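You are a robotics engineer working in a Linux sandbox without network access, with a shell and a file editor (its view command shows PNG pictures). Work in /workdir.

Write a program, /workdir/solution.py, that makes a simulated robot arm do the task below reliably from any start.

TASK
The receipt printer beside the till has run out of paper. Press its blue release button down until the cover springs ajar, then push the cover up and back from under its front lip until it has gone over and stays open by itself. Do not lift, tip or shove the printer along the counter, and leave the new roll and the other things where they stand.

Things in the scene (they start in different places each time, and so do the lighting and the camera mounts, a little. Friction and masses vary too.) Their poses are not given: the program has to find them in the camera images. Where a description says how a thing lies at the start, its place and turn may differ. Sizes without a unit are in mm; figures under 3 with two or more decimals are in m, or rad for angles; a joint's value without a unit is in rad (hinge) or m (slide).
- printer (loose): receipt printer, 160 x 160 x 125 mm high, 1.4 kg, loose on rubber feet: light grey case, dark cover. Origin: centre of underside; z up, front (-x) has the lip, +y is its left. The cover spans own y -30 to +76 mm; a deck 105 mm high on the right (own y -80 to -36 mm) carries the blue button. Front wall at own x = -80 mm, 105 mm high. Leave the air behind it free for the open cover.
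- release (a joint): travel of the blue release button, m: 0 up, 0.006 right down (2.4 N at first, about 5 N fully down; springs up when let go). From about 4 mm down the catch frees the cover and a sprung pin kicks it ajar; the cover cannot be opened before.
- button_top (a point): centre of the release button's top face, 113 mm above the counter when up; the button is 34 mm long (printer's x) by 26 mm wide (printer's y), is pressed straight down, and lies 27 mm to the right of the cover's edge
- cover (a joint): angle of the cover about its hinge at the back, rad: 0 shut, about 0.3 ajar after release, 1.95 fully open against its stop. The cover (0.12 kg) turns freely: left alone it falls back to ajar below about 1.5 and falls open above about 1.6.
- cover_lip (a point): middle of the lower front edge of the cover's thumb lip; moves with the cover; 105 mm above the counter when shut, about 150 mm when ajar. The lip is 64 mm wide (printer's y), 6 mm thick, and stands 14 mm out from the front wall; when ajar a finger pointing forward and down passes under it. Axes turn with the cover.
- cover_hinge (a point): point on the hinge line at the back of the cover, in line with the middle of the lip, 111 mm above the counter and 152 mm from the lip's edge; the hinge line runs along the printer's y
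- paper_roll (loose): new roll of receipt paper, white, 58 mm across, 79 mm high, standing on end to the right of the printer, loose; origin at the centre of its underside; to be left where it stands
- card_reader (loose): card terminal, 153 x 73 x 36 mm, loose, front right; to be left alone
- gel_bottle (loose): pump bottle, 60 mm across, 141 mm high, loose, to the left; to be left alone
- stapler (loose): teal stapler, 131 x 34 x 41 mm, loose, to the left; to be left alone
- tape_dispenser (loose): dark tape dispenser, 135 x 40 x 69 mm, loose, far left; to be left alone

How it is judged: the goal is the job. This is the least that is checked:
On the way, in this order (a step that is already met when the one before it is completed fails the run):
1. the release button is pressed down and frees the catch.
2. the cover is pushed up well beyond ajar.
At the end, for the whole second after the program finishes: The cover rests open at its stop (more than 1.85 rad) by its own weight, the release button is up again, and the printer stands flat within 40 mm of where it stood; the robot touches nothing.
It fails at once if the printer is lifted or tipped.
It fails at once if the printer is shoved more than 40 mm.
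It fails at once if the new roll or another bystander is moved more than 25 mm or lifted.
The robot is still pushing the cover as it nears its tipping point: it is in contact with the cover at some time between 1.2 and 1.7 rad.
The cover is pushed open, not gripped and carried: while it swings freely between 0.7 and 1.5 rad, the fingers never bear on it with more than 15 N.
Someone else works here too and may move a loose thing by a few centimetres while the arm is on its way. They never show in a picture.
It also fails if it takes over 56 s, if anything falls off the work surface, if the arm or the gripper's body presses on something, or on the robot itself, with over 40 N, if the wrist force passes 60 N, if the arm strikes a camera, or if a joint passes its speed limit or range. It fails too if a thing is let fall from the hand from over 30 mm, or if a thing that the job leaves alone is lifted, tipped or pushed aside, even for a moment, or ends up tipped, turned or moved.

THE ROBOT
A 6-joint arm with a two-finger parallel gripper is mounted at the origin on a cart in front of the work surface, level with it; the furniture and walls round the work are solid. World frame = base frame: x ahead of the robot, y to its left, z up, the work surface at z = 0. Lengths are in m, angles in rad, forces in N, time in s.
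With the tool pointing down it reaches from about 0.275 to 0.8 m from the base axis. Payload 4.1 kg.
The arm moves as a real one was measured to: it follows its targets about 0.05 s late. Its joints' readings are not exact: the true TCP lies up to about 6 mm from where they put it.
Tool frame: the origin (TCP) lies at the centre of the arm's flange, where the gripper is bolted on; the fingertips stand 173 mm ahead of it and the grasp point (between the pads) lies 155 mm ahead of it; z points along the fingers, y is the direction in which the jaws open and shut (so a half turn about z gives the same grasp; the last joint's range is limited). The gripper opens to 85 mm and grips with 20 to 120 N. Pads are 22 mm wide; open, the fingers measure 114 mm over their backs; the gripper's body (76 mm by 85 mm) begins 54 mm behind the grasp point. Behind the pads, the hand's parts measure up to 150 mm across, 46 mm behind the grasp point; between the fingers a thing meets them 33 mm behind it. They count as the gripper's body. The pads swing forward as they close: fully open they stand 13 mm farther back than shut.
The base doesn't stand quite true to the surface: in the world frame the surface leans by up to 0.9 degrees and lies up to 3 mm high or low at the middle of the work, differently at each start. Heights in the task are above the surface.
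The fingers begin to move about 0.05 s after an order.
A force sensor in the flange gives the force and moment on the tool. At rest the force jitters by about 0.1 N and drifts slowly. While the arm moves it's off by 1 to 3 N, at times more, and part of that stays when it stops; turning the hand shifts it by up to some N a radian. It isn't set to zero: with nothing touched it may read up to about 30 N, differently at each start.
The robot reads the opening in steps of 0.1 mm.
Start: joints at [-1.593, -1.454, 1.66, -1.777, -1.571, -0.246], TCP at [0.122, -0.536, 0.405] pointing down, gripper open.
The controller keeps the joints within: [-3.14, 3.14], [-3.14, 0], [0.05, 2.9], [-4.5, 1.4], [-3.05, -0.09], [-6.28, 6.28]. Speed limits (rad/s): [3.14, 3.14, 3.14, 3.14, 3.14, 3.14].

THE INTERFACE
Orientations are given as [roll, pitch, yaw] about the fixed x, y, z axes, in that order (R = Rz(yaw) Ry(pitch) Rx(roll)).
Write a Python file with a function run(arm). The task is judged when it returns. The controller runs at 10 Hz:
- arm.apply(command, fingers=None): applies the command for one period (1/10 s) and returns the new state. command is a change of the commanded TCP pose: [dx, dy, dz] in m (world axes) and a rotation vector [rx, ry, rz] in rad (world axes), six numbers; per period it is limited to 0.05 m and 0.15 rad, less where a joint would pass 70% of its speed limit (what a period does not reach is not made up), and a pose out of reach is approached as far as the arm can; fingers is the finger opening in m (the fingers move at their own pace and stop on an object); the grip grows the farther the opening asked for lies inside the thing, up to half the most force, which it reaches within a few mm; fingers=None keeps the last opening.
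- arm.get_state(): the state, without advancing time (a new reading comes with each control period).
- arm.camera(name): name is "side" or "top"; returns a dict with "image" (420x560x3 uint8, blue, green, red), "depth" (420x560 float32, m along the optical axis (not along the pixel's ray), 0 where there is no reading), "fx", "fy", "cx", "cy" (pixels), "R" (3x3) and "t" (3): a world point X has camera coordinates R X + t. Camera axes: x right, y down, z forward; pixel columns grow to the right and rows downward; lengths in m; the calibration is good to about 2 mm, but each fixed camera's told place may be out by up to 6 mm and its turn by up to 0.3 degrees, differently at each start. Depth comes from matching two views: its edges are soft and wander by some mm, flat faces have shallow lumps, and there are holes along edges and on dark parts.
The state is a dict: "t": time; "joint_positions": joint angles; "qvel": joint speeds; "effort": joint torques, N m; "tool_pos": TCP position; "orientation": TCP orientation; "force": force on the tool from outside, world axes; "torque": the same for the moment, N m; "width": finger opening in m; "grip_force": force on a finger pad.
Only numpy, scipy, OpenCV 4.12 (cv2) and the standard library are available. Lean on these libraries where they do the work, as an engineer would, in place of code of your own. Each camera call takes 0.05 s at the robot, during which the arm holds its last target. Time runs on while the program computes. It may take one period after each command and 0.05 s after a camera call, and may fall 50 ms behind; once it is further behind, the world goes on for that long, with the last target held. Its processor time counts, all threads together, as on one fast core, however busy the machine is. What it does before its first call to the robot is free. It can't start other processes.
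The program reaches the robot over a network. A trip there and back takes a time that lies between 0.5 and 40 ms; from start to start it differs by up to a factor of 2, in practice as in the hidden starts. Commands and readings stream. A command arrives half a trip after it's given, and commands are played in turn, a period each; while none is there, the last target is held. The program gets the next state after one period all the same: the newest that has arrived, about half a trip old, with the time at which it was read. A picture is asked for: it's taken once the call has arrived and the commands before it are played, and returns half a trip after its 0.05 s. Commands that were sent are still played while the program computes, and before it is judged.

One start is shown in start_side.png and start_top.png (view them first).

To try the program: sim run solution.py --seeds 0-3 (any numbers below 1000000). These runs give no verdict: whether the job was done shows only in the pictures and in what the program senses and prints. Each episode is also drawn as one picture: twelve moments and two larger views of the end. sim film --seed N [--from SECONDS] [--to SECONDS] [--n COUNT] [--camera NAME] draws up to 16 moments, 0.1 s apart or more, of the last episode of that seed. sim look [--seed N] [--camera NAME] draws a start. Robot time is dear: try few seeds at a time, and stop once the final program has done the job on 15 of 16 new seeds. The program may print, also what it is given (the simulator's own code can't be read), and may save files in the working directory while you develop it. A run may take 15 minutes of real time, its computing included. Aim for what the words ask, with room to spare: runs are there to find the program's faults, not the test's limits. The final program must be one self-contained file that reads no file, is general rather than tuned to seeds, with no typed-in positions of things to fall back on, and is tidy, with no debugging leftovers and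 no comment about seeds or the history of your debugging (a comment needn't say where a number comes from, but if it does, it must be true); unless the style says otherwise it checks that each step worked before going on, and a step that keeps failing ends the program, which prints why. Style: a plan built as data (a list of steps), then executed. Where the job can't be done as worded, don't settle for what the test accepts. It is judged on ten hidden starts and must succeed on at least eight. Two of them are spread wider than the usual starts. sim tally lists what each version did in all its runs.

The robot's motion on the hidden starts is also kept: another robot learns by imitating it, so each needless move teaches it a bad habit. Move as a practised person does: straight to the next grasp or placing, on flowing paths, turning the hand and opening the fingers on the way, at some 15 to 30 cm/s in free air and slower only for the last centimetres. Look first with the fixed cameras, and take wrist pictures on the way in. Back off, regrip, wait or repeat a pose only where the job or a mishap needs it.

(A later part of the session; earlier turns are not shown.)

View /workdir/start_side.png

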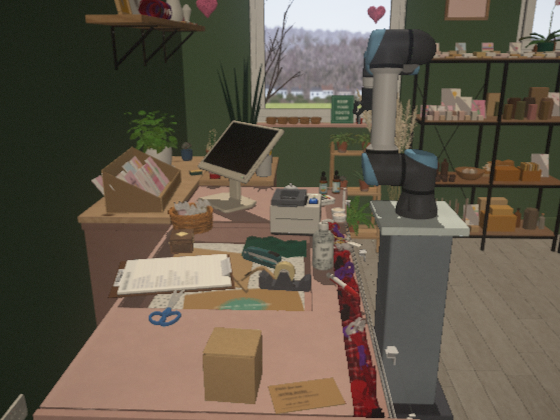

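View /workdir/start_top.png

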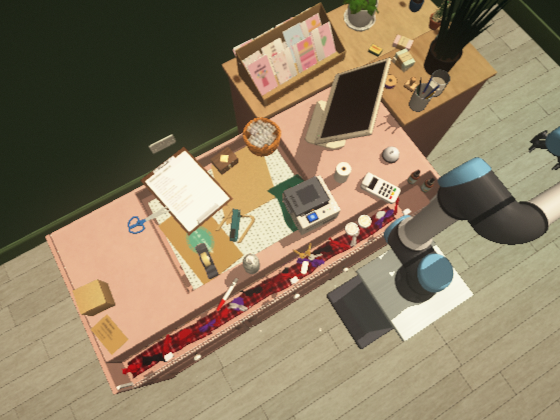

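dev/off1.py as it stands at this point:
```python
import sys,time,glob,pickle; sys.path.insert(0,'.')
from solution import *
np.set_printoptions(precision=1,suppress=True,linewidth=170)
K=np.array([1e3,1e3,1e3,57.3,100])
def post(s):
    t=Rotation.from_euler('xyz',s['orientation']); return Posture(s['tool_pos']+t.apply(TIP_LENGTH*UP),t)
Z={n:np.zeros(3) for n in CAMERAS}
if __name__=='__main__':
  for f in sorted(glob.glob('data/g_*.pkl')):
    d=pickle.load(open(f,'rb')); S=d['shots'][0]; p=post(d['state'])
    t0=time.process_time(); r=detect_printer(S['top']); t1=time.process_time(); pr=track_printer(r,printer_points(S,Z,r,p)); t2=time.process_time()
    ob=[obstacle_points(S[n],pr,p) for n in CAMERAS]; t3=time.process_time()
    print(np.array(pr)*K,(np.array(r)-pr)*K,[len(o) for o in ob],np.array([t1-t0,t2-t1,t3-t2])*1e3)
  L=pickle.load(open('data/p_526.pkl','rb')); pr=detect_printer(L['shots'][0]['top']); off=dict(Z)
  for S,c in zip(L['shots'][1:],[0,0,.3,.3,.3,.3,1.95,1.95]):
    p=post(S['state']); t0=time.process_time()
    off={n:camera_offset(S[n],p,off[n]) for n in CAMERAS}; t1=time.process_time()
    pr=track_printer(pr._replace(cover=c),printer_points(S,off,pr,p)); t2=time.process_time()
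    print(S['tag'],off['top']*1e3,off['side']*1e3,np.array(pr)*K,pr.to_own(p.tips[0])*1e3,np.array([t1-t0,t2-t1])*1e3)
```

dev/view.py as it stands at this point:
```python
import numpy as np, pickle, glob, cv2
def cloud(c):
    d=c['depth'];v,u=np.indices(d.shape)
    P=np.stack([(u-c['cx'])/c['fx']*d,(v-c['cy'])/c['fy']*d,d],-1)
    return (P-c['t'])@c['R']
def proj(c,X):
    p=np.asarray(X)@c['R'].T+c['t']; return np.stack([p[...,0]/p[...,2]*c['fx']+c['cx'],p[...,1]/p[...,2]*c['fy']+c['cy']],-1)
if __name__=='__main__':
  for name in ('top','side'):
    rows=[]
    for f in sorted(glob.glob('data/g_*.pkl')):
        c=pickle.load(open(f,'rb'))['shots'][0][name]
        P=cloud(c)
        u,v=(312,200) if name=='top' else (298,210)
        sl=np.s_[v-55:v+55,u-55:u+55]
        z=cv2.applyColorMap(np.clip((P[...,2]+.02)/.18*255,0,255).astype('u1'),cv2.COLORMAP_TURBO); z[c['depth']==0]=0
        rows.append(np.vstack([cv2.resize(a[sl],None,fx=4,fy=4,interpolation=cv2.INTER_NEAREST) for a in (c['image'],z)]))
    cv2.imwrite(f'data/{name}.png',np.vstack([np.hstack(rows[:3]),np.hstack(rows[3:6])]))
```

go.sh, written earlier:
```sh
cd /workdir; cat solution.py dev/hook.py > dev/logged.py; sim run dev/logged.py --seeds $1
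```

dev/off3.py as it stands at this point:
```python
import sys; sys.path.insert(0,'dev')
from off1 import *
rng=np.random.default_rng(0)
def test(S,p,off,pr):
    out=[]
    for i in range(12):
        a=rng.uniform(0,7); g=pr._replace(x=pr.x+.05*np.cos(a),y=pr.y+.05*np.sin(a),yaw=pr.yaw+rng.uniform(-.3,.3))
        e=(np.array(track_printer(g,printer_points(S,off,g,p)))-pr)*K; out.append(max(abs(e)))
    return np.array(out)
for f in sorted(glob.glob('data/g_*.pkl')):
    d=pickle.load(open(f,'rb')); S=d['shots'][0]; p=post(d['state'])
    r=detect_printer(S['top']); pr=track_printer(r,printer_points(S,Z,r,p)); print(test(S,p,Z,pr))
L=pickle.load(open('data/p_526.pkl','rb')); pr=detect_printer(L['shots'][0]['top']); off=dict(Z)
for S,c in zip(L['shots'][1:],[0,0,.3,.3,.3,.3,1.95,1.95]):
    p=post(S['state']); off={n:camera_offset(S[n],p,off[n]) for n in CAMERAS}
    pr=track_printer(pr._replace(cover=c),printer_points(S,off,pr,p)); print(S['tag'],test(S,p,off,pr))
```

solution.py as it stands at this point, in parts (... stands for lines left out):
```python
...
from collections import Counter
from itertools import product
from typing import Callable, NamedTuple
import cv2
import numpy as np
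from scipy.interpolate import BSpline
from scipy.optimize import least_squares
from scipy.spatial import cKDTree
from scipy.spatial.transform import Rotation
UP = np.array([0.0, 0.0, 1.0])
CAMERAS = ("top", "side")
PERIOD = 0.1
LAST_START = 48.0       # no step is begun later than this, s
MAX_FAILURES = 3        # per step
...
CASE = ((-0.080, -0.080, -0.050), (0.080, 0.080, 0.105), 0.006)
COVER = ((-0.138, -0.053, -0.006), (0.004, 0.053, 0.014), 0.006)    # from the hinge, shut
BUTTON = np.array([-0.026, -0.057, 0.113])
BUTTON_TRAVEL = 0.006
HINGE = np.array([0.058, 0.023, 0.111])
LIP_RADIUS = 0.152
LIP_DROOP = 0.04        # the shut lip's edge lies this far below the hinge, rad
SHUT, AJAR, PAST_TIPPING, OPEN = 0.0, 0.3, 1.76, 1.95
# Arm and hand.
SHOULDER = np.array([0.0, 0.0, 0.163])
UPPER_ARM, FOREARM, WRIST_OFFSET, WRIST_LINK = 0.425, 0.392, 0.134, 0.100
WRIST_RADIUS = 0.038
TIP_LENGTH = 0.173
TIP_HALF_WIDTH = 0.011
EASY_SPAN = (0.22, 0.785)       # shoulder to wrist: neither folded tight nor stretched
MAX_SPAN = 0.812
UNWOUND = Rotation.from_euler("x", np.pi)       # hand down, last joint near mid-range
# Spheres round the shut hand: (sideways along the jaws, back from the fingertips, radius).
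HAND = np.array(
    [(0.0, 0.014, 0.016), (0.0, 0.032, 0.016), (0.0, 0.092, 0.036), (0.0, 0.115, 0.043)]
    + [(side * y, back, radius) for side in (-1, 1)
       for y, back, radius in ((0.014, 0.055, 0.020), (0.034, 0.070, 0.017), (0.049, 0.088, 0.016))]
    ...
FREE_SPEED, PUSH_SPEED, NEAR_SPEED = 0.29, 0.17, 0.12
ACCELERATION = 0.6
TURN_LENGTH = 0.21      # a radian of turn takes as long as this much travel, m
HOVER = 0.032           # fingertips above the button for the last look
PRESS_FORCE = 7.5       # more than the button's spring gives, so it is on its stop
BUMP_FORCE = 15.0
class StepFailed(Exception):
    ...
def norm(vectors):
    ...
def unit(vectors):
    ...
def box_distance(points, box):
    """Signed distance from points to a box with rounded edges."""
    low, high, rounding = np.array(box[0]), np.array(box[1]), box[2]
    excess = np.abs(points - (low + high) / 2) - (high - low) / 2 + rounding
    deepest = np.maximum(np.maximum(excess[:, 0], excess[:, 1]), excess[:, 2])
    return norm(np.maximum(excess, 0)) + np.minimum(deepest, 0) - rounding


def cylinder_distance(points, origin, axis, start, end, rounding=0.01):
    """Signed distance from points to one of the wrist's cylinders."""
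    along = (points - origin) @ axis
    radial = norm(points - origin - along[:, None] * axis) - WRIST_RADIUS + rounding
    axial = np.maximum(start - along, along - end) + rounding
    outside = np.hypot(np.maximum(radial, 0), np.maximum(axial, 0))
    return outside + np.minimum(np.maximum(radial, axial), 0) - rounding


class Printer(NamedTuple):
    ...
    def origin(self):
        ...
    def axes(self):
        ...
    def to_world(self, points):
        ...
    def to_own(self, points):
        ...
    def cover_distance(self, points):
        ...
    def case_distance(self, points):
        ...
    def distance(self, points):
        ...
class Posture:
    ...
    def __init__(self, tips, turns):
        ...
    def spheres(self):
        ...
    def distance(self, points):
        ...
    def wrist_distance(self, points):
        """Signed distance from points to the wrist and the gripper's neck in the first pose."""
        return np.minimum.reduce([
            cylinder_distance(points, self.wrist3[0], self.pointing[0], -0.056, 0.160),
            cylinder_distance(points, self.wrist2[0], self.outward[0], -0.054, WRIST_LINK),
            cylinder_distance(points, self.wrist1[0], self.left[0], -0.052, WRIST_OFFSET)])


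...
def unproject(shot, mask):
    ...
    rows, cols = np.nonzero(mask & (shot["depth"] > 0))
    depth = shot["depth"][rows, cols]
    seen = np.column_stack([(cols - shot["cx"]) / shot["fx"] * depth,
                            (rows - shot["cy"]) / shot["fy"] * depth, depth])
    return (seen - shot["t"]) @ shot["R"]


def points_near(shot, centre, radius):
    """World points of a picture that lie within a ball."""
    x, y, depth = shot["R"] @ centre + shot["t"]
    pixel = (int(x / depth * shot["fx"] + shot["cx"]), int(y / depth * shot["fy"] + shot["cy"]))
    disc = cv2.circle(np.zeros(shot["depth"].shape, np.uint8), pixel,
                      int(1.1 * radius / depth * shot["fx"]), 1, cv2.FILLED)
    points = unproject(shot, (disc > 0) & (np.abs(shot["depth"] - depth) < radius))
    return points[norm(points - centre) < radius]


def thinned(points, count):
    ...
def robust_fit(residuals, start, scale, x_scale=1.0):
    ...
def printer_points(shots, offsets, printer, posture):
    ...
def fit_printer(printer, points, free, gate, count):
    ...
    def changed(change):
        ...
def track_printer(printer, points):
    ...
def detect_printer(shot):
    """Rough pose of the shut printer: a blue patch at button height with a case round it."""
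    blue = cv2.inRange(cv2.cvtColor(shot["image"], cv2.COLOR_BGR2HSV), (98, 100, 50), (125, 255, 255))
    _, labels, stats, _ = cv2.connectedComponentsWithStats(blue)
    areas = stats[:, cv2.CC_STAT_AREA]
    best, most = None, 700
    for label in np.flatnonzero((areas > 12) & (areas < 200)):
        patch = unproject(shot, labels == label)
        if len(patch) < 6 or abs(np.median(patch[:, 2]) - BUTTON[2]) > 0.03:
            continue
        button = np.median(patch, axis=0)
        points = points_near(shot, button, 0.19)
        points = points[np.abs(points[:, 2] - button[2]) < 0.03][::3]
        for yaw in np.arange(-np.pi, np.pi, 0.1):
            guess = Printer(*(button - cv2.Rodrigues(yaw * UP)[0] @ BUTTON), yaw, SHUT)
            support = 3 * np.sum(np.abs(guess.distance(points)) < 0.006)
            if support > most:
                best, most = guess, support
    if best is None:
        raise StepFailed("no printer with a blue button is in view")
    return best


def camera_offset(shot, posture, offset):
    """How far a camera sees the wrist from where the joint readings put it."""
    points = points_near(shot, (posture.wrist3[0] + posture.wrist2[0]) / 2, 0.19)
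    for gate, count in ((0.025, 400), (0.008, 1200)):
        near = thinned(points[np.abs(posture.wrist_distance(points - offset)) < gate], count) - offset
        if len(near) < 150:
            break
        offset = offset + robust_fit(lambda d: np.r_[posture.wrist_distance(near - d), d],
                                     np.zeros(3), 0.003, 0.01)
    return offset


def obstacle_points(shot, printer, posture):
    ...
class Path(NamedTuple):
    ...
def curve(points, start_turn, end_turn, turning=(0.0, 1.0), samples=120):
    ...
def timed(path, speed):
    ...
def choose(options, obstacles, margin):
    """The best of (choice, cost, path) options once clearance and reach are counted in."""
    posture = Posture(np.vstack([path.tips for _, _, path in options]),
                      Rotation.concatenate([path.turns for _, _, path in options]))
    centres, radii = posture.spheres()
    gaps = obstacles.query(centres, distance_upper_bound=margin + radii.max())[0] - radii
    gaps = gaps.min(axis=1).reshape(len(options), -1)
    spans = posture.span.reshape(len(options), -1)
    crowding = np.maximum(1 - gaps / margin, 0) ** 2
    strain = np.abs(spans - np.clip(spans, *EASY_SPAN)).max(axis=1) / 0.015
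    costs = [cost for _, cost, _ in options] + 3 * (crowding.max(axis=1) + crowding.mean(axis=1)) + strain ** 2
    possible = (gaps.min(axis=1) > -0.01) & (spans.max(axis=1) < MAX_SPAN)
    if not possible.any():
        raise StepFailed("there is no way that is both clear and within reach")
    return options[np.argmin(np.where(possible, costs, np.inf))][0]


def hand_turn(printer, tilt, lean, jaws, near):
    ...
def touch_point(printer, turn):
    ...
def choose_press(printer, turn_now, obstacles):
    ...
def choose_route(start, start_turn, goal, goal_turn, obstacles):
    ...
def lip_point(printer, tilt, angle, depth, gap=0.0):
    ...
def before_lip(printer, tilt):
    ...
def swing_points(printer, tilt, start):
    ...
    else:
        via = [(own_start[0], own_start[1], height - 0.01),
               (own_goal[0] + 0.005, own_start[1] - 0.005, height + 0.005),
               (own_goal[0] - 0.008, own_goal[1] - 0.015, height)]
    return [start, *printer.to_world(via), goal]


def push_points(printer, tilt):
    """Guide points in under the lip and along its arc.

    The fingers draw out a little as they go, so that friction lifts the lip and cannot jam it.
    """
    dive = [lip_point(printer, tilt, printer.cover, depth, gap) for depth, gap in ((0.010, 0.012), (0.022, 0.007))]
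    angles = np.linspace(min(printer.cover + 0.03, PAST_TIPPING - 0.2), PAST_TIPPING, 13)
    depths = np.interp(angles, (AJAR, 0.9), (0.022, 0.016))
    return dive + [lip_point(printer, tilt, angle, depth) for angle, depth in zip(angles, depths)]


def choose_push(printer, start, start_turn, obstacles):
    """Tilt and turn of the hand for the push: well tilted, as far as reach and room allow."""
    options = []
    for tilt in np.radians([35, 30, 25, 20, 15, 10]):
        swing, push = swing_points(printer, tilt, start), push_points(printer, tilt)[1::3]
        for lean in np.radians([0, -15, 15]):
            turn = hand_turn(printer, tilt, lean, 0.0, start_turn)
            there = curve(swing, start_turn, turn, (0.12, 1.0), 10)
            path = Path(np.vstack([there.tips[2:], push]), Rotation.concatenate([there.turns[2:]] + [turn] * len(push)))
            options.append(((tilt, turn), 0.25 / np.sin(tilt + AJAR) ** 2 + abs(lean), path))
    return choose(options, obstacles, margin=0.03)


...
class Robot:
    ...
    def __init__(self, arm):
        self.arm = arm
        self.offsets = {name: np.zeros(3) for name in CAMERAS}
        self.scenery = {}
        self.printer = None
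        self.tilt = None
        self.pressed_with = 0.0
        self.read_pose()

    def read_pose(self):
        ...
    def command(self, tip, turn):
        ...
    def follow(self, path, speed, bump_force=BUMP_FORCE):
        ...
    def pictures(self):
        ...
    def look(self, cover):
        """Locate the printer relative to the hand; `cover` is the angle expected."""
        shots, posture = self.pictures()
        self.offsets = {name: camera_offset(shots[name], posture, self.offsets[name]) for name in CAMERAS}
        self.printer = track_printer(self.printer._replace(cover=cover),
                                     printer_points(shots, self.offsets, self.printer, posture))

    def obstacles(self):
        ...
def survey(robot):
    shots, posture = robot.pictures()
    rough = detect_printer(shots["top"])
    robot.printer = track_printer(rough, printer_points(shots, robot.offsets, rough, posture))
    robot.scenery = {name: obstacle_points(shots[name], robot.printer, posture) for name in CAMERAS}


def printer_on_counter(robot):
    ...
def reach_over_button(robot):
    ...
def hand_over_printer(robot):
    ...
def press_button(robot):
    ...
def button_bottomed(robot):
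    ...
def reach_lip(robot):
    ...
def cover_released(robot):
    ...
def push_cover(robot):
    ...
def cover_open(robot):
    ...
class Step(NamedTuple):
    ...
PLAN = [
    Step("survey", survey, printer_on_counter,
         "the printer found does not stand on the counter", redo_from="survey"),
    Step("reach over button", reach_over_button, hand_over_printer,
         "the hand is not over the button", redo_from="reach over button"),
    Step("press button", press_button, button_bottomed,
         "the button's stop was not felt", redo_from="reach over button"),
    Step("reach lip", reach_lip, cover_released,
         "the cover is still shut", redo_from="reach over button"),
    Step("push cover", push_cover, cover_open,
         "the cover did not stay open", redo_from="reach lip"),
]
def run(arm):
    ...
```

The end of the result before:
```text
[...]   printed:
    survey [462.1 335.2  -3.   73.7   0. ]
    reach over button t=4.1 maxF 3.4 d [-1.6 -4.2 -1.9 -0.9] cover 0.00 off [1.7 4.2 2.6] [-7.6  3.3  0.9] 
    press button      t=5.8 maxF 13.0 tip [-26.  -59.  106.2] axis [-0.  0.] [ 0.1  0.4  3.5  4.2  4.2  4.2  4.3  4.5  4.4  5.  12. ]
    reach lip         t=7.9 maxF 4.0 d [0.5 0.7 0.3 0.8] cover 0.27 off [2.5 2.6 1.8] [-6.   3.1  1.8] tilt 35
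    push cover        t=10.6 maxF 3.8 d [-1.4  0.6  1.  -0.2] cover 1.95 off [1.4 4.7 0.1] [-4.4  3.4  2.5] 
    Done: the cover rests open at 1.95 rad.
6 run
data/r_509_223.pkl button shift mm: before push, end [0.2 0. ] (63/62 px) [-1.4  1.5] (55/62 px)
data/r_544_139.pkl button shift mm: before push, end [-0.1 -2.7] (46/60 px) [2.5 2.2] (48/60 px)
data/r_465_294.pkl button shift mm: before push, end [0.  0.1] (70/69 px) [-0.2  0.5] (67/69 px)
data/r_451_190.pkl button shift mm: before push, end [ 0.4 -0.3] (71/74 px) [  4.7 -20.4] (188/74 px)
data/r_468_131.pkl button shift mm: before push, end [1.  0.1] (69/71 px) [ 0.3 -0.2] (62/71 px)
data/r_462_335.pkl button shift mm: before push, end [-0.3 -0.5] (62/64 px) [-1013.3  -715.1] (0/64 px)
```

```bash
cd /workdir; cat > dev/forces.py <<'E'
import sys,os; sys.path.insert(0,'dev')
from off1 import *
np.set_printoptions(linewidth=220,formatter={'float':lambda v:'%5.1f'%v})
for f in sorted(glob.glob('data/r_*.pkl'),key=os.path.getmtime)[-int(sys.argv[1]):]:
    L=pickle.load(open(f,'rb')); p=Printer(*L['pr'][-2][1]); S=[s for s in L['states'] if s[3]=='push cover']
    F=np.array([s[2] for s in S])@p.axes; T=p.to_own(np.array([post(s[0]).tips[0] for s in S]))-HINGE
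    q=np.array([s[0]['qvel'] for s in S]); rev=np.r_[0,(np.sign(q[1:,:3])!=np.sign(q[:-1,:3])).sum(1)]
    print(f); print(' ang',np.arctan2(T[:,2],-T[:,0])+.15); print(' Fx ',F[:,0]); print(' Fz ',F[:,2])
E
python3 dev/forces.py 10
```

View /workdir/data/v0.png

```text
data/r_532_311.pkl
 ang [  0.3   0.3   0.3   0.2   0.2   0.2   0.3   0.4   0.5   0.6   0.7   0.9   1.0   1.1   1.2   1.3   1.4   1.5   1.6   1.7   1.8   1.8   1.8   1.8   1.7   1.7   1.7]
 Fx  [ -0.1  -0.3  -0.1   0.5   0.8  -0.1   1.1  -1.4  -1.4  -0.1  -1.7   0.4   0.3   0.3  -0.8  -1.2  -0.2  -0.4  -0.3   0.4   0.7   0.5   1.8   0.3   0.8   1.1   0.6]
 Fz  [  0.8   1.6   1.1  -0.4  -0.2  -0.9  -1.9  -0.5  -1.4  -1.7  -0.8  -1.6   1.1   0.7   0.0   0.4   0.3   0.5   0.6   1.1   0.4  -0.3  -1.4  -1.5  -0.7  -0.2   0.1]
data/r_514_253.pkl
 ang [  0.4   0.3   0.3   0.2   0.2   0.3   0.4   0.5   0.6   0.7   0.8   0.9   1.1   1.2   1.3   1.4   1.5   1.7   1.7   1.8   1.8   1.8   1.7   1.7   1.7   1.7]
 Fx  [  0.1   0.1   0.5   0.1  -0.3   0.3  -3.6  -0.7  -0.6  -1.4  -0.3  -0.5   0.2  -1.6  -1.8  -1.4  -0.2   0.2   0.5   0.2   0.1  -0.1   0.2   1.0  -0.5   0.1]
 Fz  [  1.1   0.9   1.4   0.0  -0.2  -1.0   0.7   0.5  -0.3  -1.0   0.1  -0.6  -0.3  -0.7   0.3   1.3   0.0   0.3   0.9   0.7   0.2   0.1  -0.3  -1.2  -0.3   0.1]
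data/r_503_306.pkl
 ang [  0.3   0.3   0.3   0.2   0.2   0.3   0.4   0.5   0.6   0.7   0.8   1.0   1.1   1.2   1.3   1.4   1.5   1.7   1.7   1.8   1.8   1.8   1.7   1.7   1.7   1.6]
 Fx  [ -0.5  -0.7  -0.9  -0.1  -0.7  -0.6  -5.3  -2.8  -0.8  -0.7  -1.8  -0.9  -0.9  -0.0  -0.5  -0.1  -0.9  -0.9  -0.7  -0.3  -0.4  -0.3   0.5   0.2  -0.4  -0.1]
 Fz  [ -0.3   0.6   0.9  -0.5  -0.5  -1.0  -1.7  -0.2  -0.7  -1.5  -2.0  -1.1  -0.4  -1.6  -1.5  -0.1   0.9  -0.5  -1.1  -0.3  -0.4  -0.5   0.1  -0.8  -0.2   0.1]
data/r_574_177.pkl
 ang [  0.3   0.3   0.3   0.3   0.2   0.2   0.3   0.4   0.5   0.6   0.8   0.9   1.0   1.1   1.3   1.4   1.5   1.6   1.7   1.8   1.8   1.8   1.7   1.7   1.7   1.6]
 Fx  [ -0.0   0.3   0.1  -0.3  -0.5  -0.7  -6.7  -1.5  -0.3  -0.0   0.3   1.2   0.2   1.1  -1.3  -0.6  -0.7  -0.1   1.4   1.0   1.0   0.8   0.9   0.8   0.9   0.0]
 Fz  [  0.8   0.9   0.4  -0.6  -0.5  -0.8   0.0  -0.5  -0.5  -0.4  -1.3  -0.3  -1.0  -1.8   0.4  -0.3  -0.3  -0.9  -0.6  -0.0  -0.1  -1.2  -1.4  -0.9  -0.3  -0.1]
data/r_509_223.pkl
 ang [  0.4   0.3   0.3   0.3   0.2   0.3   0.4   0.5   0.6   0.7   0.8   0.9   1.0   1.2   1.3   1.4   1.5   1.6   1.7   1.8   1.8   1.8   1.8   1.7   1.7   1.7]
 Fx  [  0.3  -0.5   0.1   0.7   0.5  -4.6  -8.1  -3.6  -0.8   0.2  -0.2  -0.9  -0.1  -1.2  -0.5   0.3   0.1   0.7   0.5   0.3   0.6   0.2   0.7  -0.2  -0.1   0.0]
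 Fz  [  0.4   0.1   0.0  -1.3  -1.5  -1.5   0.5   0.1  -2.3  -1.3  -1.0  -1.0  -0.6  -0.8  -0.6  -1.2  -0.3   0.6  -0.4  -0.7  -0.9  -1.5  -0.8  -1.8  -0.0  -1.2]
data/r_544_139.pkl
 ang [  0.3   0.3   0.3   0.3   0.2   0.3   0.3   0.4   0.5   0.6   0.8   0.9   1.0   1.1   1.3   1.4   1.5   1.6   1.7   1.8   1.8   1.8   1.7   1.7   1.7   1.6]
 Fx  [ -0.5  -0.8  -0.4  -1.0  -0.3  -5.3  -7.3  -2.0  -1.2  -1.0  -1.0  -1.0  -0.6  -0.9  -0.5  -0.3  -0.5  -0.1  -0.2  -0.3  -0.4   0.3   0.6   0.4  -0.5  -0.2]
 Fz  [ -0.0   0.4   0.4  -0.1  -0.5  -0.1  -1.2   0.2  -1.3  -0.9  -1.1  -1.8  -0.1  -1.3  -2.1  -1.5   0.2  -1.0  -1.2  -1.7  -1.0  -1.4  -1.2  -0.8  -0.4  -0.8]
data/r_465_294.pkl
 ang [  0.3   0.3   0.3   0.2   0.2   0.3   0.3   0.5   0.6   0.7   0.8   0.9   1.0   1.2   1.3   1.4   1.5   1.6   1.7   1.8   1.8   1.8   1.7   1.7   1.7   1.6]
 Fx  [ -0.3  -0.9  -0.7  -0.2  -1.4  -0.4  -6.2  -1.8  -0.1   0.4  -1.2  -0.4  -1.5  -0.0  -1.2  -0.6  -0.2  -0.2  -0.4  -0.0   0.2  -0.2  -0.5   0.7  -0.2   0.5]
 Fz  [  0.5   0.5  -0.2  -1.5  -0.8  -1.7   0.1   0.0  -1.2  -2.4  -1.5  -0.7  -0.9  -0.8   0.8  -0.2   0.3   0.7   0.1  -0.1  -0.7  -1.2  -1.0   0.3  -0.2   0.3]
data/r_451_190.pkl
 ang [  0.3   0.3   0.3   0.3   0.2   0.3   0.3   0.4   0.5   0.7   0.8   0.9   1.0   1.1   1.3   1.4   1.5   1.6   1.7   1.8   1.8   1.8   1.7   1.7   1.7   1.6]
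 Fx  [  0.3   0.0  -0.2  -0.4  -0.1  -0.3  -3.4  -2.2   0.2   1.2  -0.0  -0.6  -0.2  -0.1   0.1  -0.7   0.9  -1.0   0.2   0.6   0.4   0.5   1.2   0.7   1.3   0.1]
 Fz  [  0.2  -0.9  -0.2  -0.3  -0.2  -0.4  -1.0  -1.6  -1.2  -1.7  -1.3  -1.3  -1.3  -0.5   0.8  -0.1   0.9  -0.4  -0.1  -0.6  -0.8  -1.7  -1.3  -1.3  -0.5  -0.2]
data/r_468_131.pkl
 ang [  0.3   0.3   0.3   0.2   0.2   0.3   0.4   0.5   0.6   0.7   0.8   0.9   1.0   1.2   1.3   1.4   1.5   1.6   1.7   1.8   1.8   1.8   1.8   1.7   1.7   1.7]
 Fx  [ -0.3   0.2  -0.8   0.8   0.2  -0.5  -4.4  -2.3  -0.3   0.3  -0.8  -0.9  -1.1  -1.0  -1.1  -1.5  -0.1  -0.2   0.9   0.5   0.2   0.9   0.4   0.4   1.0   0.2]
 Fz  [  0.4   0.1  -0.3  -0.5  -0.4  -1.2  -0.4  -1.0   0.0  -1.0  -0.5  -1.1  -0.1   0.2   0.2  -0.2  -1.3  -0.2   0.3  -1.1  -0.5  -1.0  -1.3  -0.6  -1.7  -0.7]
data/r_462_335.pkl
 ang [  0.3   0.3   0.3   0.2   0.2   0.2   0.3   0.4   0.5   0.6   0.8   0.9   1.0   1.1   1.3   1.4   1.5   1.6   1.7   1.8   1.8   1.8   1.7   1.7   1.7   1.6]
 Fx  [ -0.1   0.5   0.2   0.4  -0.1  -0.5  -3.2   0.5  -0.4  -1.2   0.0  -1.0   0.4  -0.1   0.3  -0.1  -1.2  -0.1  -0.6   1.1   0.7   1.5  -0.7   0.1   0.1  -0.1]
 Fz  [ -0.5   1.5   1.9  -0.6  -1.1  -1.0  -1.6  -2.1  -1.3  -1.0  -0.9  -0.9  -1.1  -1.2  -0.8  -1.5  -0.2  -1.1  -0.8  -0.3  -0.7  -1.3  -1.3  -0.1  -0.3   0.0]
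```

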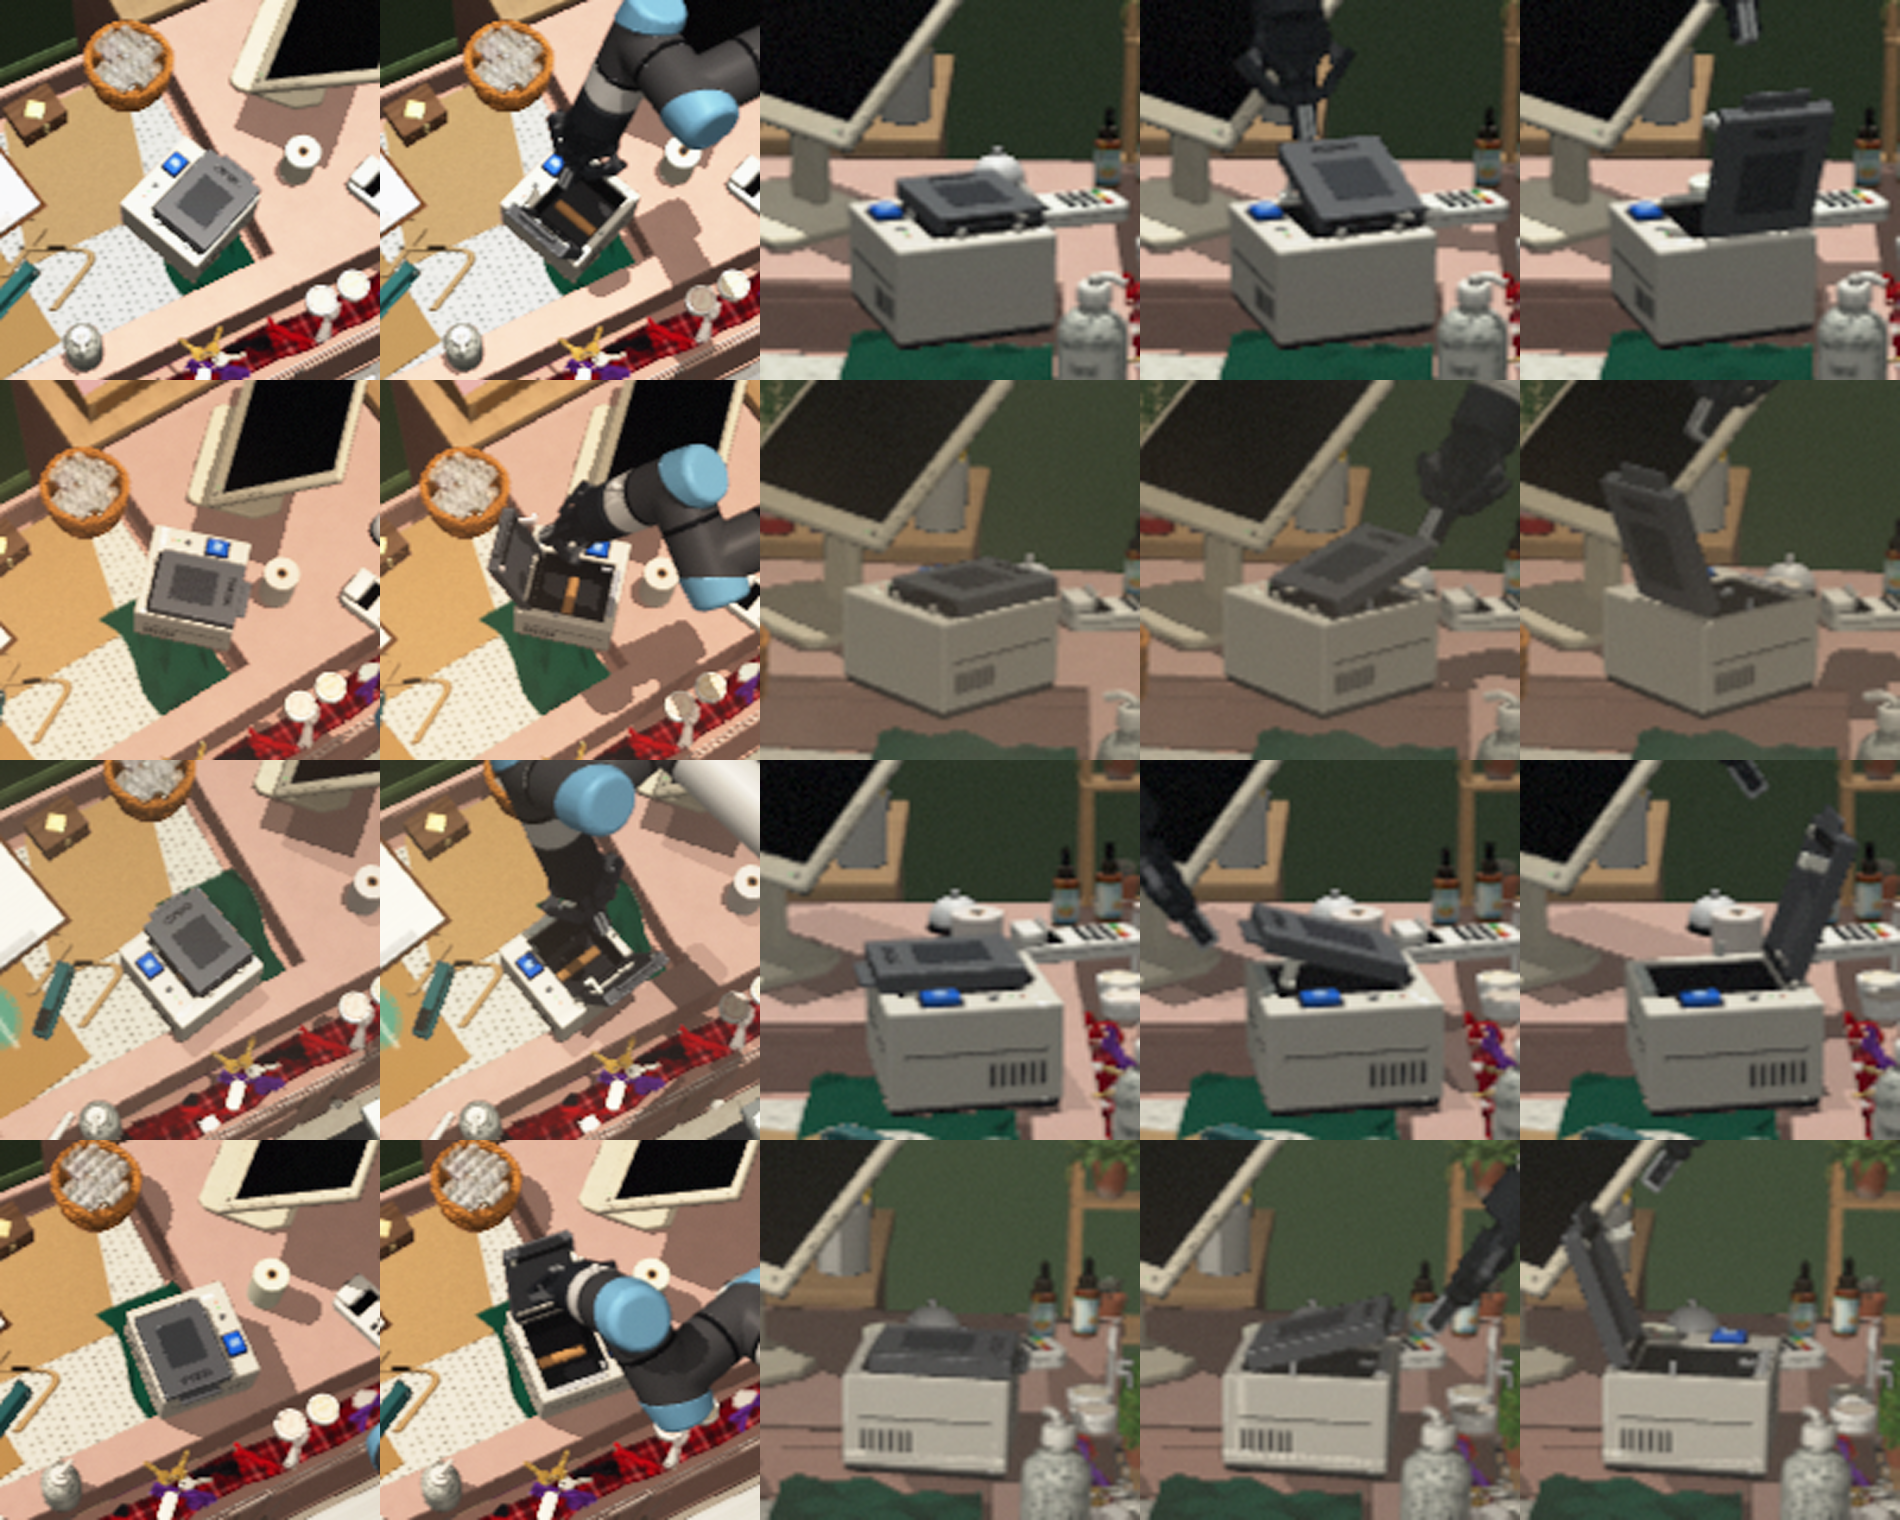

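```bash
cd /workdir; python3 - <<'E'
s=open('solution.py').read()
a=s.index('def push_points'); b=s.index('def choose_push')
s=s[:a]+'''def push_points(printer, tilt):
    """Guide points in under the lip and along its arc.

    The fingers join the arc below the lip and draw out a little as they rise, so that
    friction helps to lift the lip instead of wedging it towards the hinge.
    """
    start = min(printer.cover, PAST_TIPPING - 0.3)
    angles = np.r_[start + np.array([-0.09, -0.06, -0.02]), np.linspace(start + 0.05, PAST_TIPPING, 12)]
    depths = np.interp(angles - start, (-0.09, 0.2, 0.6), (0.024, 0.016, 0.015))
    return [lip_point(printer, tilt, printer.cover, depth=0.014, gap=0.012),
            *(lip_point(printer, tilt, angle, depth) for angle, depth in zip(angles, depths))]


'''+s[b:]
open('solution.py','w').write(s)
E
python3 dev/off2.py 0 4 | tail -22;  bash dev/go.sh 10 | grep -v drawn; bash dev/go.sh 12 | grep -v drawn; python3 dev/forces.py 2
```

```text
[[-113.6   23.   143.4]
 [-110.2   23.   135.7]
 [-104.    23.   123.2]
 [ -98.2   23.   114.1]
 [ -94.8   23.   110.7]
 [ -93.8   23.   113.9]
 [ -92.5   23.   123.1]
 [ -89.5   23.   137.8]
 [ -84.6   23.   153.9]
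 [ -77.5   23.   169.2]
 [ -68.5   23.   183.3]
 [ -57.9   23.   196.4]
 [ -45.9   23.   208.1]
 [ -32.6   23.   218.4]
 [ -18.6   23.   226.9]
 [  -4.1   23.   233.6]
 [  10.8   23.   238.8]
 [  26.2   23.   242.1]
 [  42.1   23.   243.6]
 [  56.3   23.   243.5]
 [  65.1   23.   243. ]
 [  68.    23.   242.7]]
seed 10: ran (11.63 s, 0.05 s of it while the program computed)
  peaks (forces smoothed over 0.04 s; joint_speed as a share of its limit): {'wrist_N': 14.62, 'joint_speed': 0.52}
  printed:
    survey [544.8 139.9  -8.7  46.    0. ]
    reach over button t=3.6 maxF 2.7 d [-4.6  0.   7.  -0.8] cover 0.00 off [ 4.4 -2.1 -7.8] [ 1.7  3.6 -4.6] 
    press button      t=5.2 maxF 13.9 tip [-26.  -59.  105.2] axis [-0.  0.] [ 0.1  0.3  1.9  3.3  3.6  3.5  4.   4.1  4.4  4.4 12.2]
    reach lip         t=7.3 maxF 4.0 d [ 7.4  0.8 -2.4  0.3] cover 0.30 off [ 2.9 -2.1 -8.3] [-2.  -1.1 -0.7] tilt 35
    push cover        t=10.3 maxF 2.5 d [-4.3  0.3 -0.8  0.1] cover 1.96 off [  3.5   0.5 -10. ] [ 2.7  1.1 -1.7] 
    Done: the cover rests open at 1.96 rad.
1 run
seed 12: ran (11.97 s, 0.27 s of it while the program computed)
  peaks (forces smoothed over 0.04 s; joint_speed as a share of its limit): {'wrist_N': 14.83, 'joint_speed': 0.31}
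  printed:
    survey [510.  223.8   5.1 112.1   0. ]
    reach over button t=4.0 maxF 3.4 d [-2.9  0.4 -3.1  1. ] cover 0.00 off [-1.2  2.7  4. ] [2.7 3.2 4.1] 
    press button      t=5.6 maxF 13.6 tip [-26.  -59.  104.7] axis [-0.  0.] [-0.5  0.   0.2  3.3  3.6  4.   4.2  4.2  4.7  5.6 12.5]
    reach lip         t=7.6 maxF 3.4 d [-0.9  0.8 -0.9 -1.2] cover 0.31 off [0.7 4.4 4.2] [0.1 5.6 4.8] tilt 25
    push cover        t=10.6 maxF 3.1 d [1.  1.2 0.2 0.9] cover 1.97 off [-1.1  3.2  1.5] [4.4 3.8 5.3] 
    Done: the cover rests open at 1.97 rad.
1 run
data/r_544_139.pkl
 ang [  0.3   0.3   0.3   0.3   0.2   0.2   0.2   0.2   0.2   0.3   0.4   0.6   0.7   0.8   0.9   1.0   1.2   1.3   1.4   1.5   1.6   1.7   1.8   1.8   1.8   1.7   1.7   1.7   1.6]
 Fx  [ -0.3  -0.0  -1.2  -0.1   0.1  -0.6  -0.8   0.1  -0.1  -0.7   0.1  -0.2  -0.3  -1.0  -0.8  -0.6  -0.5  -0.8  -0.2  -1.1  -0.6  -1.1   0.0   0.2  -0.2  -0.0   0.0  -0.9   0.0]
 Fz  [  0.1  -0.1   0.0   0.2   0.0  -0.1  -0.4  -1.0  -1.7  -1.6  -1.5  -0.6  -0.6  -1.1  -2.4  -1.1  -0.8  -0.9  -0.3  -1.0  -0.4  -1.4  -0.9  -0.8  -0.7  -0.6  -0.8  -0.6  -0.2]
data/r_509_223.pkl
 ang [  0.4   0.3   0.3   0.2   0.2   0.2   0.2   0.3   0.4   0.5   0.6   0.7   0.8   0.9   1.1   1.2   1.3   1.4   1.5   1.6   1.7   1.8   1.8   1.8   1.8   1.7   1.7   1.7]
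 Fx  [  0.1  -0.4  -0.0   0.4   0.4   0.1   0.1   0.4   0.3  -1.0   0.4  -0.4  -2.0  -0.6  -1.6  -0.9  -0.2  -0.4  -1.2   1.1   0.1   0.4   0.3  -0.8   1.3  -0.1   0.4   0.3]
 Fz  [  0.1   0.3   0.7  -1.2  -1.1  -1.1  -1.6  -3.0  -1.9  -2.0  -2.0  -1.9  -1.6  -0.1  -2.5  -0.9  -0.9  -0.7  -0.5  -0.3  -0.3  -0.7  -0.5  -1.5  -1.2  -1.2  -0.9  -0.8]
```

```bash
cd /workdir; cat > dev/noise.py <<'E'
import sys,os; sys.path.insert(0,'dev')
from off1 import *
from view import proj
import solution as so
class Fake:
    def __init__(s,L): s.L=L; s.i=0; s.n=0
    def camera(s,n): s.i=s.n//2; s.n+=1; return s.L['shots'][s.i][n]
    def get_state(s): return s.L['shots'][s.i]['state']
E=[]
for f in sorted(glob.glob('data/r_*.pkl'),key=os.path.getmtime):
    L=pickle.load(open(f,'rb'))
    if len(L['shots'])!=4: continue
    r=so.Robot(Fake(L)); so.survey(r); p0=r.printer; ps=[];offs=[]
    for c in (0,.3,1.95): r.look(c); ps.append(r.printer)
    off=np.mean([camera_offset(S['top'],post(S['state']),np.zeros(3)) for S in L['shots'][1:]],0)
    c=L['shots'][0]['top']; uv=proj(c,p0.to_world(BUTTON)); im=c['image'].astype(float); w=np.clip(im[...,0]-im[...,2]-5,0,25)
    v,u=np.indices(w.shape); w=w*(np.hypot(u-uv[0],v-uv[1])<11); u,v=(w*u).sum()/w.sum(),(w*v).sum()/w.sum()
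    ray=np.array([(u-c['cx'])/c['fx'],(v-c['cy'])/c['fy'],1])@c['R']; o=-c['R'].T@c['t']-off
    zt=min(post(s[0]).tips[0][2] for s in L['states'] if s[3]=='press button')+.0063
    b=o+ray*(zt-.002-o[2])/ray[2]; b[2]=zt
    e=np.array([np.r_[(p.to_world(BUTTON)-b)@p.axes*1e3,(p.yaw-np.mean([q.yaw for q in ps]))*57.3] for p in ps[:2]]).ravel(); E.append(e)
    print(f,e,'%.2f %.2f %.2f'%tuple(p.cover for p in ps))
print('mean',np.mean(E,0),'sd',np.std(E,0))
E
python3 dev/noise.py
```

```text
data/r_532_311.pkl [-3.9  3.1 -0.9 -0.9 -3.3  0.8  1.   0.3] 0.00 0.26 1.89
data/r_514_253.pkl [-3.5  4.   2.  -0.5 -1.4  2.7 -0.1  0.3] 0.00 0.29 1.90
data/r_503_306.pkl [ 3.4 -1.3  0.4 -0.4  2.2 -1.5  0.2  1. ] 0.00 0.29 1.88
data/r_574_177.pkl [ 3.6  1.8  3.8 -0.2  1.7  0.1  1.9  0.7] 0.00 0.29 1.86
data/r_465_294.pkl [ 0.5  0.5 -1.9  0.1  0.7  0.1  0.3  0.3] 0.00 0.27 1.95
data/r_451_190.pkl [ 3.8  0.9 -0.3 -0.3  3.6  1.5 -0.8 -0.1] 0.00 0.30 1.85
data/r_468_131.pkl [-1.2  1.6 -1.4  0.8 -5.3  2.8  1.7 -1.4] 0.00 0.28 1.94
data/r_462_335.pkl [ 2.3  2.8 -0.7 -0.4  3.5  3.1 -0.4  0.3] 0.00 0.27 1.95
data/r_544_139.pkl [ 0.9 -1.8  0.4 -0.3  8.6 -1.2 -2.   0.1] 0.00 0.30 1.96
data/r_509_223.pkl [ 1.  -3.5  0.7  0.5 -1.1 -2.2 -0.2 -0.7] 0.00 0.31 1.97
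mean [ 0.7  0.8  0.2 -0.2  0.9  0.6  0.2  0.1] sd [2.7 2.3 1.6 0.5 3.8 1.8 1.1 0.7]
```

```bash
cd /workdir; cat > dev/calib.py <<'E'
import sys,os; sys.path.insert(0,'dev')
from off1 import *
import solution as so
def cyl(points,o,ax,a,b,R,rd):
    al=(points-o)@ax; r=norm(points-o-al[:,None]*ax)-R+rd; x=np.maximum(a-al,al-b)+rd
    return np.hypot(np.maximum(r,0),np.maximum(x,0))+np.minimum(np.maximum(r,x),0)-rd
def model(P,p,k):
    return np.minimum.reduce([cyl(P,p.wrist3[0],p.pointing[0],-k[3],.16,k[0],k[6]),cyl(P,p.wrist2[0],p.outward[0],-k[4],.1,k[1],k[6]),cyl(P,p.wrist1[0],p.left[0],-k[5],.134,k[2],k[6])])
D=[]
for i,f in enumerate(sorted(glob.glob('data/r_*.pkl'))):
    L=pickle.load(open(f,'rb'))
    for j,n in enumerate(CAMERAS):
        for l,S in enumerate(L['shots'][1:4]):
            p=post(S['state']); o=camera_offset(S[n],p,np.zeros(3)); P=points_near(S[n],(p.wrist3[0]+p.wrist2[0])/2,.19); P=P[abs(p.wrist_distance(P-o))<.01]
            D.append((2*i+j,p,P[::3],o,l,len(P)))
N=max(d[0] for d in D)+1
k0=np.array([.038,.038,.038,.056,.054,.052,.01])
r=least_squares(lambda x:np.concatenate([model(P-x[7+3*g:10+3*g],p,x[:7]) for g,p,P,*_ in D]),np.r_[k0,np.zeros(3*N)],loss='soft_l1',f_scale=.003,x_scale=.01,max_nfev=15)
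print(r.x[:7]*1e3)
G=r.x[7:].reshape(-1,3)
for j in (0,1):
    print(CAMERAS[j],'mean off',G[j::2].mean(0)*1e3)
    for l in range(3):
        e=np.array([o-G[g] for g,p,P,o,ll,n in D if g%2==j and ll==l])*1e3; print(' look',l,e.mean(0),e.std(0),np.mean([d[5] for d in D if d[0]%2==j and d[4]==l]))
# per-camera printer fit on the start pictures, corrected with the pooled offsets
E=[]
for i,f in enumerate(sorted(glob.glob('data/r_*.pkl'))):
    L=pickle.load(open(f,'rb')); S=L['shots'][0]; pr=Printer(*L['pr'][1][1]); out=[]
    for j,n in enumerate(CAMERAS):
        P=points_near(S[n],pr.origin+.11*UP,.22)-G[2*i+j]; P=P[P[:,2]>.025]; out.append(track_printer(pr,P))
    c=S['top']; from view import proj
    uv=proj(c,pr.to_world(BUTTON)+G[2*i]); im=c['image'].astype(float); w=np.clip(im[...,0]-im[...,2]-5,0,25)
    v,u=np.indices(w.shape); w=w*(np.hypot(u-uv[0],v-uv[1])<11); u,v=(w*u).sum()/w.sum(),(w*v).sum()/w.sum()
    ray=np.array([(u-c['cx'])/c['fx'],(v-c['cy'])/c['fy'],1])@c['R']; o=-c['R'].T@c['t']-G[2*i]
    zt=min(post(s[0]).tips[0][2] for s in L['states'] if s[3]=='press button')+.0063
    b=o+ray*(zt-.002-o[2])/ray[2]; b[2]=zt
    E.append(np.r_[out[0].to_world(BUTTON)-b,out[1].to_world(BUTTON)-b]*1e3); print('%5.0f'%(pr.yaw*57.3),E[-1])
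print(np.mean(E,0),np.std(E,0))
E
python3 dev/calib.py
```

```text
[35.7 35.4 35.9 55.4 52.4 44.8 12.6]
top mean off [0.4 3.3 3.6]
 look 0 [ 1.1 -1.6 -1.5] [1.3 0.9 0.3] 2664.2
 look 1 [ 1.2 -1.7 -2. ] [0.8 1.1 0.4] 2570.4
 look 2 [ 0.4 -1.4 -3.5] [0.4 0.7 0.2] 3304.2
side mean off [1.3 3.6 1.6]
 look 0 [-0.4 -2.6 -1.2] [0.8 0.8 0.9] 2256.1
 look 1 [-0.7 -3.1 -1.5] [1.7 1.1 2.3] 2063.9
 look 2 [ 0.  -2.8  0.3] [1.  0.3 1.2] 2409.0
   -6 [ 5.  -1.6 -1.6  2.4  0.3  1.4]
   73 [-5.6  1.2 -3.  -1.4  1.7 -0.4]
 -170 [ 2.  -1.3 -2.  -2.2 -2.4 -2.4]
  164 [ 2.4 -8.9 -1.7  1.8 -5.4 -2.3]
 -116 [ 1.2  0.6 -1.5 -5.2 -4.5 -1.7]
  113 [ 5.3  1.5 -1.5 -2.3 -2.  -2.5]
 -138 [ 6.6  0.7 -2.4  0.9 -4.   0.8]
 -170 [ 8.1  1.8 -2.7 -4.3 -3.2 -2.8]
   45 [ 0.9 -1.5 -2.2  5.1  0.8 -0.5]
   13 [ 4.2  0.8  1.3  1.2  0.9 -1.1]
[ 3.  -0.7 -1.7 -0.4 -1.8 -1.1] [3.6 3.  1.1 3.  2.4 1.4]
```

```bash
cd /workdir; python3 - <<'E'
s=open('solution.py').read()
def rep(a,b):
    global s
    assert s.count(a)==1,a
    s=s.replace(a,b)
rep("self.left[0], -0.052,","self.left[0], -0.047,")
rep("end, rounding=0.01)","end, rounding=0.012)")
rep('''    """Rough pose of the shut printer: a blue patch at button height with a case round it."""''',
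'''    """Find a blue patch at button height with a case round it.

    Returns the shut printer's rough pose and the line of sight to its button.
    """''')
rep("_, labels, stats, _ = cv2","_, labels, stats, centroids = cv2")
rep("best, most = guess, support","best, most = (guess, sight_line(shot, centroids[label])), support")
rep('''def points_near(''','''def sight_line(shot, pixel):
    """The camera's place and the direction in which it sees a pixel."""
    ray = np.r_[(pixel - (shot["cx"], shot["cy"])) / (shot["fx"], shot["fy"]), 1.0]
    return -shot["t"] @ shot["R"], ray @ shot["R"]


def points_near(''')
rep('''def camera_offset(''','''def onto_sight_line(printer, eye, ray):
    """Sharpen a depth fit with the button's place in the colour picture, unless it has moved."""
    button = printer.to_world(BUTTON)
    miss = eye + ray * (button[2] - eye[2]) / ray[2] - button
    if norm(miss) > 0.012:
        return printer
    return printer._replace(x=printer.x + 0.65 * miss[0], y=printer.y + 0.65 * miss[1])


def camera_offset(''')
rep('''        self.printer = track_printer(self.printer._replace(cover=cover),
                                     printer_points(shots, self.offsets, self.printer, posture))
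''','''        points = printer_points(shots, self.offsets, self.printer, posture)
        printer = track_printer(self.printer._replace(cover=cover), points)
        eye, ray = self.button_sight
        self.printer = onto_sight_line(printer, eye - self.offsets["top"], ray)
''')
rep("        self.tilt = None\n","        self.button_sight = None\n        self.tilt = None\n")
rep("    rough = detect_printer(","    rough, robot.button_sight = detect_printer(")
rep("MAX_SPAN = 0.812","POSSIBLE_SPAN = (0.18, 0.812)")
rep("(spans.max(axis=1) < MAX_SPAN)","(spans == np.clip(spans, *POSSIBLE_SPAN)).all(axis=1)")
open('solution.py','w').write(s)
E
sed -i "s/detect_printer(S\['top'\])/detect_printer(S['top'])[0]/" dev/off1.py dev/off2.py dev/off3.py
export OMP_NUM_THREADS=1; python3 dev/noise.py
cat > dev/off4.py <<'E'
import sys; sys.path.insert(0,'dev')
from off1 import *
d=pickle.load(open(sorted(glob.glob('data/g_*.pkl'))[3],'rb')); S=d['shots'][0]; p=post(d['state'])
r=detect_printer(S['top'])[0]; pr=track_printer(r,printer_points(S,Z,r,p))
ob=np.vstack([obstacle_points(S[n],pr,p) for n in CAMERAS]); ob=ob[(ob[:,2]>.11)&(ob[:,1]<.12)]; tree=cKDTree(ob)
t0=Rotation.from_euler('xyz',d['state']['orientation']); tip0=p.tips[0]
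def joints(path):
    P=Posture(*path); q1=np.arctan2(-P.left[:,0],P.left[:,1]); rad=np.cross(P.left,UP)
    ang=lambda v:np.unwrap(np.arctan2(-v[:,2],(v*rad).sum(1)))
    a=ang(P.elbow-SHOULDER); b=ang(P.wrist1-P.elbow); w=ang(P.outward); q5=-np.arccos((P.pointing*P.left).sum(1))
    x=np.cross(P.jaws,P.pointing); q6=np.unwrap(np.arctan2((np.cross(P.outward,x)*P.pointing).sum(1),(P.outward*x).sum(1)))
    return np.column_stack([q1,a,b-a,w-b-np.pi/2,q5,q6])
def selfc(path):
    P=Posture(*path); c,r=P.spheres(); c=c[:,:-9]; r=r[:-9]; best=9
    for s in np.linspace(0,1,12):
        best=min(best,(norm(c-(SHOULDER+s*(P.elbow-SHOULDER)+.138*P.left)[:,None])-r-.06).min(),(norm(c-s*SHOULDER)-r-.075).min())
    return best
rng=np.random.default_rng(1); R=[];fails=[]
for i in range(700):
    pr=Printer(rng.uniform(.38,.66),rng.uniform(.06,.43),0,rng.uniform(-np.pi,np.pi),0)
    if pr.distance(ob).min()<.015 or pr._replace(cover=1.95).distance(ob).min()<.01: continue
    try:
        turn=choose_press(pr,t0,tree); goal=touch_point(pr,turn)+HOVER*UP
        T=timed(choose_route(tip0,t0,goal,turn,tree),FREE_SPEED); low=goal-(HOVER+.006)*UP; aj=pr._replace(cover=.3)
        tilt,t2=choose_push(aj,low,turn,tree); T2=timed(curve(swing_points(aj,tilt,low),turn,t2,(.12,1)),FREE_SPEED)
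        T3=timed(curve([T2.tips[-1],*push_points(aj,tilt)],t2,t2,samples=240),PUSH_SPEED); T4=timed(curve([T3.tips[-1],T3.tips[-1]-t2.apply(.045*UP)],t2,t2),PUSH_SPEED)
    except StepFailed: fails.append((np.array(pr)*K)[[0,1,3]]); continue
    A=Path(np.vstack([tip0,T.tips,T2.tips,T3.tips,T4.tips]),Rotation.concatenate([t0,T.turns,T2.turns,T3.turns,T4.turns])); q=joints(A); P=Posture(*A)
    fl=A.tips-A.turns.apply(TIP_LENGTH*UP)
    R.append([np.degrees(tilt),selfc(A)*1e3,P.span.min()*1e3,P.span.max()*1e3,abs(np.diff(q,axis=0)).max()*10,norm(np.diff(fl,axis=0)).max()*1e3,(A.turns[1:]*A.turns[:-1].inv()).magnitude().max()*10,np.degrees(np.arccos(-turn.apply(UP)[2].clip(-1,1))),*q.min(0),*q.max(0)])
R=np.array(R); np.set_printoptions(precision=2); print(len(R),'q0',q[0]); print('tilt self smin smax qspeed step rot presstilt qmin.. qmax..');print(R.min(0));print(R.max(0)); print(Counter(R[:,0].round())); print(Counter(R[:,7].round())); print(np.array(fails).round())
E
python3 dev/off4.py
```

```text
data/r_532_311.pkl [-0.4  1.3 -0.9 -0.9 -0.  -1.2  1.   0.2] 0.00 0.26 1.94
data/r_514_253.pkl [-0.1 -0.5  1.9 -0.6 -1.  -0.5 -0.3  0.2] 0.00 0.29 1.90
data/r_503_306.pkl [ 1.4 -2.6  0.3 -0.4  1.2 -1.   0.2  0.9] 0.00 0.29 1.88
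data/r_574_177.pkl [ 1.1  3.2  3.7 -0.1 -1.1  1.6  1.9  0.6] 0.00 0.29 1.86
data/r_465_294.pkl [ 0.7  0.4 -2.1  0.   0.8 -0.3  0.3  0.3] 0.00 0.27 1.95
data/r_451_190.pkl [ 0.5  0.7 -0.4 -0.3  0.1  1.8 -0.8 -0.1] 0.00 0.30 1.85
data/r_468_131.pkl [ 1.7  1.  -1.6  0.8 -0.3  2.3  1.4 -1.4] 0.00 0.28 1.94
data/r_462_335.pkl [ 1.9  6.7 -0.7 -0.4  3.2  7.5 -0.4  0.3] 0.00 0.27 1.95
data/r_544_139.pkl [ 0.5  1.7  0.3 -0.4  3.8  0.3 -2.2  0.1] 0.00 0.31 1.96
data/r_509_223.pkl [ 1.7 -1.2  0.7  0.5  0.3  0.8 -0.3 -0.7] 0.00 0.31 1.97
mean [ 0.9  1.1  0.1 -0.2  0.7  1.1  0.1  0.1] sd [0.7 2.4 1.6 0.5 1.6 2.4 1.1 0.6]
647 q0 [-1.59 -1.45  1.66 -1.78 -1.57 -0.25]
tilt self smin smax qspeed step rot presstilt qmin.. qmax..
[ 10.    71.09 215.3  551.9    0.84  34.92   1.31   0.    -1.59  -2.36   0.31  -3.13  -2.23  -2.68  -0.3   -1.45   1.87  -1.78  -1.57  -0.25]
[ 35.   260.03 487.09 807.27   2.2   35.26   1.38  23.34  -1.59  -1.86   1.66  -1.78  -1.57  -0.25   1.03  -0.49   2.61  -0.87  -0.91   3.19]
Counter({np.float64(35.0): 462, np.float64(25.0): 50, np.float64(30.0): 46, np.float64(15.0): 32, np.float64(20.0): 30, np.float64(10.0): 27})
Counter({np.float64(0.0): 636, np.float64(12.0): 4, np.float64(8.0): 3, np.float64(23.0): 2, np.float64(14.0): 1, np.float64(22.0): 1})
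[[ 600.  131.  109.]
 [ 640.  383. -131.]
 [ 658.  414. -150.]
 [ 578.  129.  118.]
 [ 521.   89.  156.]
 [ 566.  116.   92.]
 [ 595.   91.   52.]
 [ 422.   71.  132.]
 [ 538.   71.   98.]
 [ 603.  397. -154.]
 [ 546.  137.  109.]
 [ 524.   88.   89.]
 [ 637.  376. -130.]]
```

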